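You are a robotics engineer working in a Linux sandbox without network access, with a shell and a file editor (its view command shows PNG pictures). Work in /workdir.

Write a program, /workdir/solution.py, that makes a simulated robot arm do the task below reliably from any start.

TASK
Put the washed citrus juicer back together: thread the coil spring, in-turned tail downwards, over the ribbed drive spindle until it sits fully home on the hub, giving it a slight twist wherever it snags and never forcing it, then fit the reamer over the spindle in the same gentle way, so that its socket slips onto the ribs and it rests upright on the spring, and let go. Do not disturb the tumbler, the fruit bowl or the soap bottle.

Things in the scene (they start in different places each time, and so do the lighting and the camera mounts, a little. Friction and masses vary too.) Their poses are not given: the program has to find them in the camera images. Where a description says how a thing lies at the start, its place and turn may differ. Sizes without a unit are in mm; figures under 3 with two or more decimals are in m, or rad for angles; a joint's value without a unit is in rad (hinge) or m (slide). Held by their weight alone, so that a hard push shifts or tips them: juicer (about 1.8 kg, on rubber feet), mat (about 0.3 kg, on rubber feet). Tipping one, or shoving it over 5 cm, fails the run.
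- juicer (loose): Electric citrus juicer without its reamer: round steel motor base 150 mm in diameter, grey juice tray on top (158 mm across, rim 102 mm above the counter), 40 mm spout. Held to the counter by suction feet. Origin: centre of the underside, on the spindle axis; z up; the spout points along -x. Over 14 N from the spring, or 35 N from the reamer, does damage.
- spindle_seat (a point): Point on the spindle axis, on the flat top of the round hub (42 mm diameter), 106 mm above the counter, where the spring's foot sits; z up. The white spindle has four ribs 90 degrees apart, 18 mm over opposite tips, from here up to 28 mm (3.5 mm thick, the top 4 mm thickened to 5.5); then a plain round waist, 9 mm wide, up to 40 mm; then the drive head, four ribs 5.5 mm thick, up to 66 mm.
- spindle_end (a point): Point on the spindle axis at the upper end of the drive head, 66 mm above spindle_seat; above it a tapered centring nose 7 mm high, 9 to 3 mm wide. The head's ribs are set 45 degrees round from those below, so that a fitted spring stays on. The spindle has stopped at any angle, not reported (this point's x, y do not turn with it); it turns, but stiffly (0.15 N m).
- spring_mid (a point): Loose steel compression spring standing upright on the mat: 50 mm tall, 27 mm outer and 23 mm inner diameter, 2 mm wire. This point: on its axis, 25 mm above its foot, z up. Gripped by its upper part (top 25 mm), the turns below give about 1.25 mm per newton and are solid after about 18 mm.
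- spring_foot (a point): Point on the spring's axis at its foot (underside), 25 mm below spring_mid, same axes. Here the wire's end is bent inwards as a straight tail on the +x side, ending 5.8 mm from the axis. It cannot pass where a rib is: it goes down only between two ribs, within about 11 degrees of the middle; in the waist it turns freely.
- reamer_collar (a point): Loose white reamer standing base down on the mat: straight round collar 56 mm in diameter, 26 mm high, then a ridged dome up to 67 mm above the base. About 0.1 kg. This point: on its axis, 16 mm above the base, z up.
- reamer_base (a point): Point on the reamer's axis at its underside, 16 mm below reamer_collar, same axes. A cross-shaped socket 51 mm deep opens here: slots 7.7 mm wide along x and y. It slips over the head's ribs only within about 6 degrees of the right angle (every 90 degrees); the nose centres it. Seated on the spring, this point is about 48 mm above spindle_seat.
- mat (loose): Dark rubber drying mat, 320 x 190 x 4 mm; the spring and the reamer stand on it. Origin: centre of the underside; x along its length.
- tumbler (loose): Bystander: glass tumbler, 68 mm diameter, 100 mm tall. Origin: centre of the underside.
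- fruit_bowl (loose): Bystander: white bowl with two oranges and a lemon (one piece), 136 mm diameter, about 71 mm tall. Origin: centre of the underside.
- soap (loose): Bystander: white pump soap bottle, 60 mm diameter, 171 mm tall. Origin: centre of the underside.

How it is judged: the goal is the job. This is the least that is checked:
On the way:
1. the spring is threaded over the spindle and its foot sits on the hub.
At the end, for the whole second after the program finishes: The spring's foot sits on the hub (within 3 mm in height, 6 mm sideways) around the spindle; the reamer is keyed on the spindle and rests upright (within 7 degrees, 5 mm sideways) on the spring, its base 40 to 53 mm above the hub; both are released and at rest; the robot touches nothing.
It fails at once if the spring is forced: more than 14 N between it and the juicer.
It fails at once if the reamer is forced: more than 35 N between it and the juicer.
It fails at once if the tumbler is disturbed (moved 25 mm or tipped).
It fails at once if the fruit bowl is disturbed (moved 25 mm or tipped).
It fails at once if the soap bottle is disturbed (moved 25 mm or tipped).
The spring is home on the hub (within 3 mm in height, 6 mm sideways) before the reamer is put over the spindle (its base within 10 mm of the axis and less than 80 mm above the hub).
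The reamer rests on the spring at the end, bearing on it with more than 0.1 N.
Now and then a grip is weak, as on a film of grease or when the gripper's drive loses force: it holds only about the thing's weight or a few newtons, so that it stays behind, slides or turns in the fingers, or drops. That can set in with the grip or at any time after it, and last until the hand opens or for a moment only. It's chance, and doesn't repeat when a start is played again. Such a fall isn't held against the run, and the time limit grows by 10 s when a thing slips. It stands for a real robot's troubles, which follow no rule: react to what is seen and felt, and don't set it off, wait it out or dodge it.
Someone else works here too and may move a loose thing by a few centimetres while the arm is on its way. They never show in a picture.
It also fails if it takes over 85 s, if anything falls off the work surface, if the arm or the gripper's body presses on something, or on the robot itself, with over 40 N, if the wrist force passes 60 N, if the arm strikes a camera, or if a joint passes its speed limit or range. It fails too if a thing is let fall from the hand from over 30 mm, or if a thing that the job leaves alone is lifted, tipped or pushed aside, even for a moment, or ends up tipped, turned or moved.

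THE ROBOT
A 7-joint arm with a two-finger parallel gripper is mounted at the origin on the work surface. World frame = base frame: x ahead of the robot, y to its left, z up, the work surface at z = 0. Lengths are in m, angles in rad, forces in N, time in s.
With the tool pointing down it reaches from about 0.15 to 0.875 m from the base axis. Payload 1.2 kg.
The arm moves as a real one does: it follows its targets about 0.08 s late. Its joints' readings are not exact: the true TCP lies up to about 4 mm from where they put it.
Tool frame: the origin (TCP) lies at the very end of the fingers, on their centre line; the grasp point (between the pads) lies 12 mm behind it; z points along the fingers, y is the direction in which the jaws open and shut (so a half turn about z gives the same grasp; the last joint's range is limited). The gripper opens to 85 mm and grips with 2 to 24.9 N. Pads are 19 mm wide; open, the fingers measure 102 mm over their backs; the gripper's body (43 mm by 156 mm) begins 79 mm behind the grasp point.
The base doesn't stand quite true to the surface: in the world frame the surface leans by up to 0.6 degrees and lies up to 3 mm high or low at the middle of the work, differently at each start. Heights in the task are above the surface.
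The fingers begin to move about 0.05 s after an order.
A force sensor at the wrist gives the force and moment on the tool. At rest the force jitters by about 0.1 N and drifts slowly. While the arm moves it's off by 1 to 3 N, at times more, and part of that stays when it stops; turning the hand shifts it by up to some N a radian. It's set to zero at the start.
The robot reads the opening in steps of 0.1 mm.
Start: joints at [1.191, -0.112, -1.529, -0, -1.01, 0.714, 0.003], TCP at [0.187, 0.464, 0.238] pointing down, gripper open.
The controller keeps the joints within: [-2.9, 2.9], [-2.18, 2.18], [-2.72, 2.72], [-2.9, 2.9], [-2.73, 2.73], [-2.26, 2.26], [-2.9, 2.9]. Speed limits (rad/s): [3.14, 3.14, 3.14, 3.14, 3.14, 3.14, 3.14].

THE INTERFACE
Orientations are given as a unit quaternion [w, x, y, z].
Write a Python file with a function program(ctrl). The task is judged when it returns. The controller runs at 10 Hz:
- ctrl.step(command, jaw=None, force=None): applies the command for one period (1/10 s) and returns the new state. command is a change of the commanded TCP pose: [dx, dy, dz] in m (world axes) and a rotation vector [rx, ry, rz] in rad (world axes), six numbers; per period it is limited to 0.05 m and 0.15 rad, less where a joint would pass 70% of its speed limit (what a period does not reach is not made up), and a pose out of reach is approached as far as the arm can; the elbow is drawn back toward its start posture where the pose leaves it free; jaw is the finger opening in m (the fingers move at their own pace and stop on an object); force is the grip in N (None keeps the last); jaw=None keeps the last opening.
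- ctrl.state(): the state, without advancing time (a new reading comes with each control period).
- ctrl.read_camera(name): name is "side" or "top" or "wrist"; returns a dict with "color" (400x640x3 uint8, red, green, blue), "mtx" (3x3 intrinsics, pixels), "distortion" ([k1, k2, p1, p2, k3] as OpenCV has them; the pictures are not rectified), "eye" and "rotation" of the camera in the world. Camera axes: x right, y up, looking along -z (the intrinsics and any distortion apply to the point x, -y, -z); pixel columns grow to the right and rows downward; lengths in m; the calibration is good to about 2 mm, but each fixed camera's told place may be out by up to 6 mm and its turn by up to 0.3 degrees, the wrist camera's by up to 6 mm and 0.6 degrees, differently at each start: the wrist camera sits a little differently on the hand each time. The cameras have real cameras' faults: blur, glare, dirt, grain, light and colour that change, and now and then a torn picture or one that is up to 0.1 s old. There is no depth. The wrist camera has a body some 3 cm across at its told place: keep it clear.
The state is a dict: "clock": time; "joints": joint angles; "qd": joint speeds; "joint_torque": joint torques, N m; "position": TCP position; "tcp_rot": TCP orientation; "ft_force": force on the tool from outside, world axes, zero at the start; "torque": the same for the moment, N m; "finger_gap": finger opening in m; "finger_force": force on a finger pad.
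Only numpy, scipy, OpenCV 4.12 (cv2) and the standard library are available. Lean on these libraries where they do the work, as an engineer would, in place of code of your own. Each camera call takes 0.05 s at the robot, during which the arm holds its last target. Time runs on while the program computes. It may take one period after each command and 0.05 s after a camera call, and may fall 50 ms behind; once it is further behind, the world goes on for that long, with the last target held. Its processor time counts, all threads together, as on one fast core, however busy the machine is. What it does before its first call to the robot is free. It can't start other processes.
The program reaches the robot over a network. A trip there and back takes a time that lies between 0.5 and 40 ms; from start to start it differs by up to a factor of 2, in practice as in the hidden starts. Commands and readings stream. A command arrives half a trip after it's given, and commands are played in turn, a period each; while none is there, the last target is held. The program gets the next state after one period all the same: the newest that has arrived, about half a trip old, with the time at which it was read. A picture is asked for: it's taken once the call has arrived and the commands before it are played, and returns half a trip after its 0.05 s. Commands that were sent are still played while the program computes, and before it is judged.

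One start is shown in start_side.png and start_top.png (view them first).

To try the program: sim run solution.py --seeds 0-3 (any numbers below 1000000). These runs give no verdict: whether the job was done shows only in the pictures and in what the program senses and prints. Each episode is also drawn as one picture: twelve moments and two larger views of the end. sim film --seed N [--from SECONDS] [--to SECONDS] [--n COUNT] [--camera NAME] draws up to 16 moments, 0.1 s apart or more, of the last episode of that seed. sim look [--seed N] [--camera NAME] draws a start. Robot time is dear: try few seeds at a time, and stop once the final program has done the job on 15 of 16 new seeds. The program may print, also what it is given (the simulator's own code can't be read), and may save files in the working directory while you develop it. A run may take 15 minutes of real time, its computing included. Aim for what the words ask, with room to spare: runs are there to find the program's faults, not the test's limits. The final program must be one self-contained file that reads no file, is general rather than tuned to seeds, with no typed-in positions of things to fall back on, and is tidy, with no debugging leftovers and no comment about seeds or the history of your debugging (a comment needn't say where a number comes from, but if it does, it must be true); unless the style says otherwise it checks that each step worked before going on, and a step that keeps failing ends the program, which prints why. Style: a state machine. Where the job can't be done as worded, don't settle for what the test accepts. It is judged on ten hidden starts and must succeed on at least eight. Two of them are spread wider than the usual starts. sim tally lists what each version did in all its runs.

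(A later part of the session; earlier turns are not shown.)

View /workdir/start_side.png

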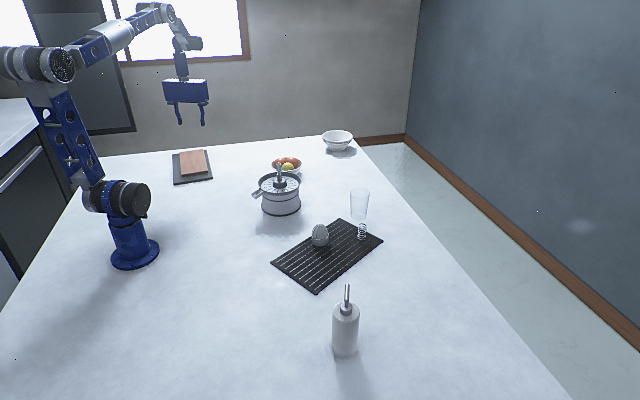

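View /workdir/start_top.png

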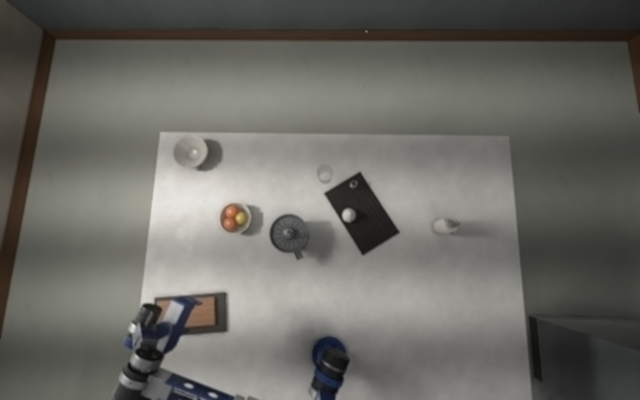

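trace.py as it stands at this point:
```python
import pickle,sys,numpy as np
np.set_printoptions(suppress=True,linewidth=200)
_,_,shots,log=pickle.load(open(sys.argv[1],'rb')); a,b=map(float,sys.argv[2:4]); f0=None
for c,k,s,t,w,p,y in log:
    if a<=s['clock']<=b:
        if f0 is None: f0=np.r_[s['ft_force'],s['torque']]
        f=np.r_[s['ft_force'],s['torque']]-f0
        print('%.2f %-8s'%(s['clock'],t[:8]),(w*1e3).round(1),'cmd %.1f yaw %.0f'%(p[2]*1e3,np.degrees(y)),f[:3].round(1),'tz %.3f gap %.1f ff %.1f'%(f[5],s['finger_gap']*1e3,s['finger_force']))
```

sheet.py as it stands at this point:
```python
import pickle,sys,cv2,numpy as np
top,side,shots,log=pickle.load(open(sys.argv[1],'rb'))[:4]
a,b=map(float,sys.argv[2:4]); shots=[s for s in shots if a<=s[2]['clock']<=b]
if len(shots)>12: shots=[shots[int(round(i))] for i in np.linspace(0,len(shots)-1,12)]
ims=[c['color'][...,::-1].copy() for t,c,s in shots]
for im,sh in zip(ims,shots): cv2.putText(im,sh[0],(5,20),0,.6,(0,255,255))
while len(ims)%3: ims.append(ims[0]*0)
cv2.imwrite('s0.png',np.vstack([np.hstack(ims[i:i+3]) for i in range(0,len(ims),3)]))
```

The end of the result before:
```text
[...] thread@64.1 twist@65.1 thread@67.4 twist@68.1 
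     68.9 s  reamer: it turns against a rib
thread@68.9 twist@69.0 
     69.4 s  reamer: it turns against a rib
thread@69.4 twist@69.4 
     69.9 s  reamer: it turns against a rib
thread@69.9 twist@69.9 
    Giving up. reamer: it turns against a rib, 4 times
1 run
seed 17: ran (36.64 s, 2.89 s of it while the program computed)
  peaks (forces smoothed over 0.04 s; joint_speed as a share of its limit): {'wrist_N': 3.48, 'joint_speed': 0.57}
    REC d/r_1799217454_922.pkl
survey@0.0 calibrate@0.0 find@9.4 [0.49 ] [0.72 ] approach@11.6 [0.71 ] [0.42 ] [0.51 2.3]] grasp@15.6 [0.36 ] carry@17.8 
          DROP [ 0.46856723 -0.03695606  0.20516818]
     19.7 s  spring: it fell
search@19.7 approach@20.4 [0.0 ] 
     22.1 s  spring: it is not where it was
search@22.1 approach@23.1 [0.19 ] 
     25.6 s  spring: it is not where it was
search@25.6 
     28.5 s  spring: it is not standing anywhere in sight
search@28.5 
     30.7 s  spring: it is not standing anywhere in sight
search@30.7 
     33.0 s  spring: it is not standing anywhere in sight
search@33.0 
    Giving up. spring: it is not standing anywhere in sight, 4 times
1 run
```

```bash
cd /workdir; F=$(grep REC oC.txt | awk '{print $2}'); python3 trace.py $F 48.3 50.4; python3 trace.py $F 56.5 70 | awk 'NR<16 || NR>62'; python3 sheet.py $F 46 65; cp s0.png s1.png; F=$(grep REC oE.txt | awk '{print $2}'); python3 sheet.py $F 19 34; grep fit oE.txt
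```

View /workdir/s1.png

View /workdir/s0.png

```text
48.41 grasp    [-40.6 524.  -89.8] cmd -89.9 yaw -55 [0. 0. 0.] tz 0.000 gap 83.1 ff 0.0
48.51 grasp    [-40.6 524.  -89.8] cmd -89.9 yaw -55 [0.  0.1 0. ] tz -0.013 gap 72.6 ff 0.0
48.61 grasp    [-40.6 524.  -89.8] cmd -89.9 yaw -55 [-0.   0.2 -0.1] tz -0.005 gap 59.9 ff 0.0
48.71 grasp    [-40.8 523.8 -89.8] cmd -89.9 yaw -55 [0.1 0.1 0.3] tz -0.003 gap 56.1 ff 20.0
48.88 grasp    [-40.7 524.  -99. ] cmd -96.4 yaw -55 [ 0.1  0.3 -0. ] tz -0.003 gap 54.6 ff 4.7
48.98 grasp    [-41.5 523.5 -98.9] cmd -91.6 yaw -55 [ 0.8  0.9 -0.7] tz 0.003 gap 54.6 ff 4.2
49.08 grasp    [-44.2 521.8 -96.8] cmd -89.0 yaw -55 [ 0.2  0.4 -1.4] tz 0.001 gap 54.6 ff 4.2
49.17 grasp    [-44.2 521.8 -93. ] cmd -89.0 yaw -55 [ 0.4 -0.  -0.4] tz -0.007 gap 54.6 ff 4.2
49.27 grasp    [-43.3 522.3 -91.4] cmd -89.0 yaw -55 [-0.1 -0.1 -0.4] tz -0.012 gap 54.6 ff 4.2
49.38 grasp    [-42.4 522.8 -90.5] cmd -89.0 yaw -55 [ 0.2  0.3 -0.6] tz -0.010 gap 54.6 ff 4.2
49.48 grasp    [-41.8 523.2 -89.9] cmd -89.0 yaw -55 [-0.2 -0.1 -0.8] tz -0.008 gap 54.6 ff 4.2
49.58 grasp    [-41.4 523.4 -89.4] cmd -89.0 yaw -55 [-0.2 -0.2 -1. ] tz -0.006 gap 54.6 ff 4.2
49.67 grasp    [-41.2 523.6 -89.2] cmd -89.0 yaw -55 [-0.5  0.  -0.5] tz 0.001 gap 54.6 ff 4.2
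49.83 grasp    [-41.  523.7 -89.1] cmd -91.6 yaw -55 [-0.3 -0.2 -0.2] tz 0.000 gap 54.6 ff 4.2
49.93 grasp    [-39.7 524.5 -89.1] cmd -96.4 yaw -55 [-1.2 -0.8  0.6] tz 0.002 gap 54.6 ff 4.2
50.03 grasp    [-37.8 525.6 -91.2] cmd -99.0 yaw -55 [-0.4 -0.1  0.4] tz -0.006 gap 54.6 ff 4.2
50.13 grasp    [-37.8 525.7 -94.7] cmd -99.0 yaw -55 [-0.3  0.2 -0.7] tz -0.002 gap 56.0 ff 0.0
50.23 grasp    [-38.5 525.2 -96.4] cmd -99.0 yaw -55 [ 0.   0.4 -0.8] tz 0.002 gap 66.6 ff 0.0
50.33 grasp    [-39.4 524.7 -97.5] cmd -99.0 yaw -55 [ 0.6  0.2 -0.5] tz 0.007 gap 79.3 ff 0.0
56.53 grasp    [-38.  526.2 -87.5] cmd -87.4 yaw -55 [0. 0. 0.] tz 0.000 gap 83.1 ff 0.0
56.63 grasp    [-37.9 526.3 -87.5] cmd -87.4 yaw -55 [ 0.   0.3 -0.1] tz -0.021 gap 72.6 ff 0.0
56.73 grasp    [-37.9 526.3 -87.5] cmd -87.4 yaw -55 [ 0. -0.  0.] tz -0.017 gap 59.9 ff 0.0
56.83 grasp    [-38.  526.2 -87.5] cmd -87.4 yaw -55 [-0.1  0.2 -0.2] tz -0.015 gap 54.5 ff 20.0
57.00 grasp    [-38.  526.2 -96.4] cmd -93.8 yaw -55 [0.1 0.3 0.2] tz -0.014 gap 54.5 ff 20.0
57.10 grasp    [-38.8 525.7 -96.4] cmd -89.0 yaw -55 [ 1.   2.1 -0.2] tz -0.011 gap 54.5 ff 20.0
57.20 grasp    [-43.5 522.8 -94.5] cmd -86.4 yaw -55 [-1.7 -0.  -1.3] tz -0.010 gap 54.5 ff 20.0
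57.30 grasp    [-39.5 525.2 -90.4] cmd -86.4 yaw -55 [ 0.3  0.8 -1.4] tz -0.008 gap 54.5 ff 20.0
57.40 grasp    [-39.1 525.4 -88.4] cmd -86.4 yaw -55 [ 0.2 -0.3 -1.3] tz -0.011 gap 54.5 ff 20.0
57.50 grasp    [-38.9 525.5 -87.7] cmd -86.4 yaw -55 [ 0.2 -0.4 -1.3] tz -0.008 gap 54.5 ff 20.0
57.60 grasp    [-38.4 525.8 -87.1] cmd -86.4 yaw -55 [-0.3  0.2 -0.9] tz -0.015 gap 54.5 ff 20.0
57.70 grasp    [-38.  526.1 -86.7] cmd -86.4 yaw -55 [ 0.1  0.1 -1.2] tz -0.015 gap 54.5 ff 20.0
57.80 grasp    [-37.9 526.1 -86.5] cmd -86.4 yaw -55 [-0.  -0.  -1.2] tz 0.002 gap 54.5 ff 20.0
57.96 carry    [-38.3 525.9 -85.8] cmd -82.1 yaw -55 [-0.4  0.3 -1.8] tz -0.020 gap 54.5 ff 20.0
58.06 carry    [-38.9 525.4 -80.7] cmd -70.2 yaw -55 [-0.1  0.3 -1.8] tz -0.016 gap 54.5 ff 20.0
62.92 align    [ 0.8  2.  99.1] cmd 98.9 yaw -89 [ 0.1  0.1 -1.3] tz -0.011 gap 54.4 ff 20.0
63.02 align    [ 0.6  1.7 99.1] cmd 98.9 yaw -89 [-0.   0.1 -1.3] tz -0.014 gap 54.4 ff 20.0
63.19 align    [ 0.2  0.8 99. ] cmd 97.3 yaw -89 [ 0.7 -0.3 -1. ] tz -0.018 gap 54.4 ff 20.0
63.29 align    [ 0.6 -0.2 98.9] cmd 93.5 yaw -89 [-0.3  0.  -0.5] tz -0.009 gap 54.4 ff 20.0
63.39 align    [ 1.  -1.3 95.5] cmd 88.4 yaw -89 [ 0.4 -0.3 -0.4] tz -0.007 gap 54.4 ff 20.0
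63.49 align    [ 0.1 -2.  89.4] cmd 83.4 yaw -89 [ 0.5  0.2 -0.4] tz -0.014 gap 54.4 ff 20.0
63.59 align    [-0.4 -1.9 83.7] cmd 79.5 yaw -89 [-0.2  0.7 -0.7] tz -0.016 gap 54.4 ff 20.0
63.69 align    [-0.6 -1.4 79.6] cmd 78.0 yaw -89 [-0.1  0.1 -1.5] tz -0.019 gap 54.4 ff 20.0
63.79 align    [-0.6 -1.3 78.1] cmd 78.0 yaw -89 [ 0.5 -0.4 -1. ] tz -0.012 gap 54.4 ff 20.0
63.89 align    [-0.3 -1.  78. ] cmd 78.0 yaw -89 [ 0.6  0.2 -0.7] tz -0.021 gap 54.4 ff 20.0
63.99 align    [-0.2 -0.6 78. ] cmd 78.0 yaw -89 [ 0.3  0.1 -1.1] tz -0.018 gap 54.4 ff 20.0
64.09 align    [-0.1 -0.3 78. ] cmd 78.0 yaw -89 [ 0.4 -0.  -1. ] tz -0.014 gap 54.4 ff 20.0
64.19 thread   [-1.7 -1.3 77.8] cmd 76.0 yaw -89 [ 0.7 -0.1 -1. ] tz -0.020 gap 54.4 ff 20.0
64.29 thread   [-1.1 -0.7 76. ] cmd 74.0 yaw -89 [ 0.8 -0.1 -1.3] tz -0.007 gap 54.4 ff 20.0
64.39 thread   [-0.7 -0.2 73.8] cmd 72.0 yaw -89 [ 1.5 -0.1 -1.2] tz -0.016 gap 54.4 ff 20.0
64.56 thread   [-0.3  0.1 71.5] cmd 70.0 yaw -89 [ 0.6  0.2 -1.1] tz -0.016 gap 54.4 ff 20.0
64.66 thread   [-0.1  0.1 70. ] cmd 69.0 yaw -89 [ 0.4  0.  -0.6] tz -0.012 gap 54.4 ff 20.0
64.76 thread   [ 0.   0.  68.9] cmd 68.0 yaw -89 [ 0.2 -0.2 -1.1] tz -0.011 gap 54.4 ff 20.0
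64.86 thread   [ 0.3 -0.1 68. ] cmd 67.0 yaw -89 [ 0.  -0.6 -0.8] tz -0.013 gap 54.4 ff 20.0
65.03 thread   [ 0.4 -0.3 67.2] cmd 66.0 yaw -89 [ 0.1 -0.6  0.4] tz -0.008 gap 54.4 ff 20.0
65.12 thread   [ 0.4 -0.3 67.1] cmd 65.0 yaw -89 [ 0.  -0.3  2.7] tz -0.019 gap 54.4 ff 20.0
65.22 twist    [ 0.4 -0.2 67. ] cmd 65.0 yaw -87 [ 0.1 -1.3  3.7] tz -0.017 gap 54.4 ff 20.0
65.33 twist    [ 0.2 -0.2 67. ] cmd 65.2 yaw -85 [0.2 0.1 3.1] tz -0.025 gap 54.4 ff 20.0
65.42 twist    [ 0.  -0.1 67. ] cmd 65.3 yaw -83 [ 0.1 -0.6  3.8] tz -0.017 gap 54.4 ff 20.0
65.58 twist    [-0.1 -0.1 66.9] cmd 65.4 yaw -80 [ 0.7 -0.5  5.5] tz -0.029 gap 54.4 ff 20.0
65.68 twist    [-0.2 -0.  66.8] cmd 65.8 yaw -78 [-0.3 -1.1  7.3] tz -0.027 gap 54.4 ff 20.0
65.78 twist    [-0.3  0.  66.8] cmd 66.4 yaw -76 [ 0.5 -0.3  6.8] tz -0.015 gap 54.4 ff 20.0
65.88 twist    [-0.3  0.1 66.8] cmd 66.9 yaw -74 [ 0.1 -0.7  6.1] tz -0.010 gap 54.4 ff 20.0
66.05 twist    [-0.4  0.1 66.8] cmd 67.3 yaw -72 [-0.4 -0.6  5.9] tz -0.031 gap 54.4 ff 20.0
66.15 twist    [-0.5  0.2 66.8] cmd 67.7 yaw -70 [0.3 0.3 5. ] tz -0.021 gap 54.4 ff 20.0
66.25 twist    [-0.5  0.2 66.8] cmd 68.1 yaw -68 [ 0.6 -0.3  4.1] tz -0.026 gap 54.4 ff 20.0
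66.35 twist    [-0.6  0.3 66.8] cmd 68.3 yaw -66 [-0.1 -0.7  4.4] tz -0.014 gap 54.4 ff 20.0
66.51 twist    [-0.6  0.3 66.8] cmd 68.5 yaw -64 [-0.6 -0.8  2.5] tz -0.022 gap 54.4 ff 20.0
66.61 twist    [-0.6  0.3 66.8] cmd 68.5 yaw -62 [-0.1 -0.5  2.4] tz -0.010 gap 54.4 ff 20.0
66.71 twist    [-0.6  0.4 66.7] cmd 68.5 yaw -60 [-0.3 -0.7  2.2] tz -0.012 gap 54.4 ff 20.0
66.81 twist    [-0.6  0.4 66.7] cmd 68.5 yaw -58 [-0.9 -0.4  3.3] tz -0.019 gap 54.4 ff 20.0
66.97 twist    [-0.7  0.4 66.6] cmd 68.6 yaw -56 [-0.3 -0.5  1.5] tz -0.024 gap 54.4 ff 20.0
67.08 twist    [-0.7  0.2 66.6] cmd 68.5 yaw -54 [-0.6 -0.8  1.5] tz -0.012 gap 54.4 ff 20.0
67.17 twist    [-0.8  0.  66.5] cmd 68.3 yaw -52 [-0.7 -1.   1.4] tz -0.008 gap 54.4 ff 20.0
67.28 twist    [-0.9 -0.2 66.4] cmd 68.2 yaw -50 [-1.1 -0.5  1.8] tz -0.031 gap 54.4 ff 20.0
67.44 twist    [-0.5 -1.  65.6] cmd 68.1 yaw -47 [-0.3 -0.5 -0.3] tz -0.003 gap 54.4 ff 20.0
67.54 thread   [-0.6 -1.  65.6] cmd 67.1 yaw -47 [-0.2 -0.6 -1.4] tz -0.044 gap 54.4 ff 20.0
67.64 thread   [-0.5 -1.  65.6] cmd 66.1 yaw -47 [-1.  -0.8 -1.2] tz -0.023 gap 54.4 ff 20.0
67.74 thread   [-0.3 -1.  65.5] cmd 65.1 yaw -47 [-1.8 -1.  -0.9] tz -0.019 gap 54.4 ff 20.0
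67.91 thread   [-0.  -0.9 65.5] cmd 64.1 yaw -47 [-3.6 -1.6 -0.4] tz -0.030 gap 54.4 ff 20.0
68.01 thread   [ 0.2 -0.9 65.1] cmd 63.1 yaw -47 [-4.6 -1.7  0.8] tz -0.022 gap 54.4 ff 20.0
68.11 thread   [ 0.1 -0.8 63.8] cmd 62.1 yaw -47 [-5.  -2.5  0.4] tz -0.027 gap 54.4 ff 20.0
68.21 twist    [ 0.1 -0.7 63. ] cmd 61.9 yaw -45 [-4.9 -3.5  1.5] tz -0.046 gap 54.4 ff 20.0
68.31 twist    [-0.  -0.7 62.9] cmd 61.8 yaw -43 [-5.4 -3.7  1.5] tz -0.057 gap 54.4 ff 20.0
68.41 twist    [-0.1 -0.7 62.9] cmd 61.7 yaw -41 [-5.6 -3.5  1.8] tz -0.063 gap 54.4 ff 20.0
68.58 twist    [-0.3 -0.7 62.9] cmd 61.6 yaw -39 [-5.6 -3.8  1.4] tz -0.066 gap 54.4 ff 20.0
68.67 twist    [-0.4 -0.7 62.9] cmd 61.5 yaw -37 [-6.2 -2.5  1. ] tz -0.085 gap 54.4 ff 20.0
68.78 twist    [-0.3 -0.8 62.9] cmd 61.4 yaw -35 [-6.4 -3.9  0.4] tz -0.130 gap 54.4 ff 20.0
68.88 twist    [ 0.7 -1.  62.9] cmd 61.4 yaw -40 [-3.8 -3.6 -0.9] tz -0.050 gap 54.4 ff 20.0
68.97 thread   [ 0.7 -1.1 62.6] cmd 60.4 yaw -40 [-4.8 -3.2  1.5] tz -0.048 gap 54.4 ff 20.0
69.08 twist    [ 0.6 -1.1 62.2] cmd 60.2 yaw -38 [-4.6 -3.3  2.1] tz -0.058 gap 54.4 ff 20.0
69.17 twist    [ 0.5 -1.2 62.1] cmd 60.2 yaw -36 [-5.3 -3.9  2.5] tz -0.072 gap 54.4 ff 20.0
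69.28 twist    [ 0.4 -1.3 62. ] cmd 60.2 yaw -34 [-5.1 -4.2  2.2] tz -0.148 gap 54.4 ff 20.0
69.43 twist    [ 0.4 -1.3 62. ] cmd 60.2 yaw -38 [-5.1 -3.8  1.6] tz -0.059 gap 54.4 ff 20.0
69.53 twist    [ 0.5 -1.2 61.5] cmd 60.1 yaw -36 [-4.7 -3.2  1.5] tz -0.053 gap 54.4 ff 20.0
69.63 twist    [ 0.4 -1.2 61.4] cmd 60.0 yaw -34 [-4.9 -3.4  1.7] tz -0.072 gap 54.4 ff 20.0
69.73 twist    [ 0.3 -1.3 61.4] cmd 59.9 yaw -32 [-4.4 -3.4  1.8] tz -0.136 gap 54.4 ff 20.0
69.90 twist    [ 0.3 -1.3 61.4] cmd 59.9 yaw -36 [-4.5 -3.4  2.1] tz -0.057 gap 54.4 ff 20.0
70.00 twist    [ 0.4 -1.2 60.9] cmd 59.9 yaw -34 [-4.5 -3.3  1.3] tz -0.058 gap 54.4 ff 20.0
          fit x 1 0.49 [ 419.9 -100.7    4. ]
          fit x 1 0.72 [579.8 -93.2   4. ]
          fit x 1 0.71 [ 417.9 -101.7    4. ]
          fit x 1 0.42 [ 419.2 -101.9    4. ]
          fit x 2 0.51 [ 418.7 -101.4    2.3]
          fit x 1 0.36 [ 418.7 -101.4    2.3]
          fit x 1 0.0 [419.8 148.    4. ]
          fit x 1 0.19 [530.5 439.4   4. ]
```

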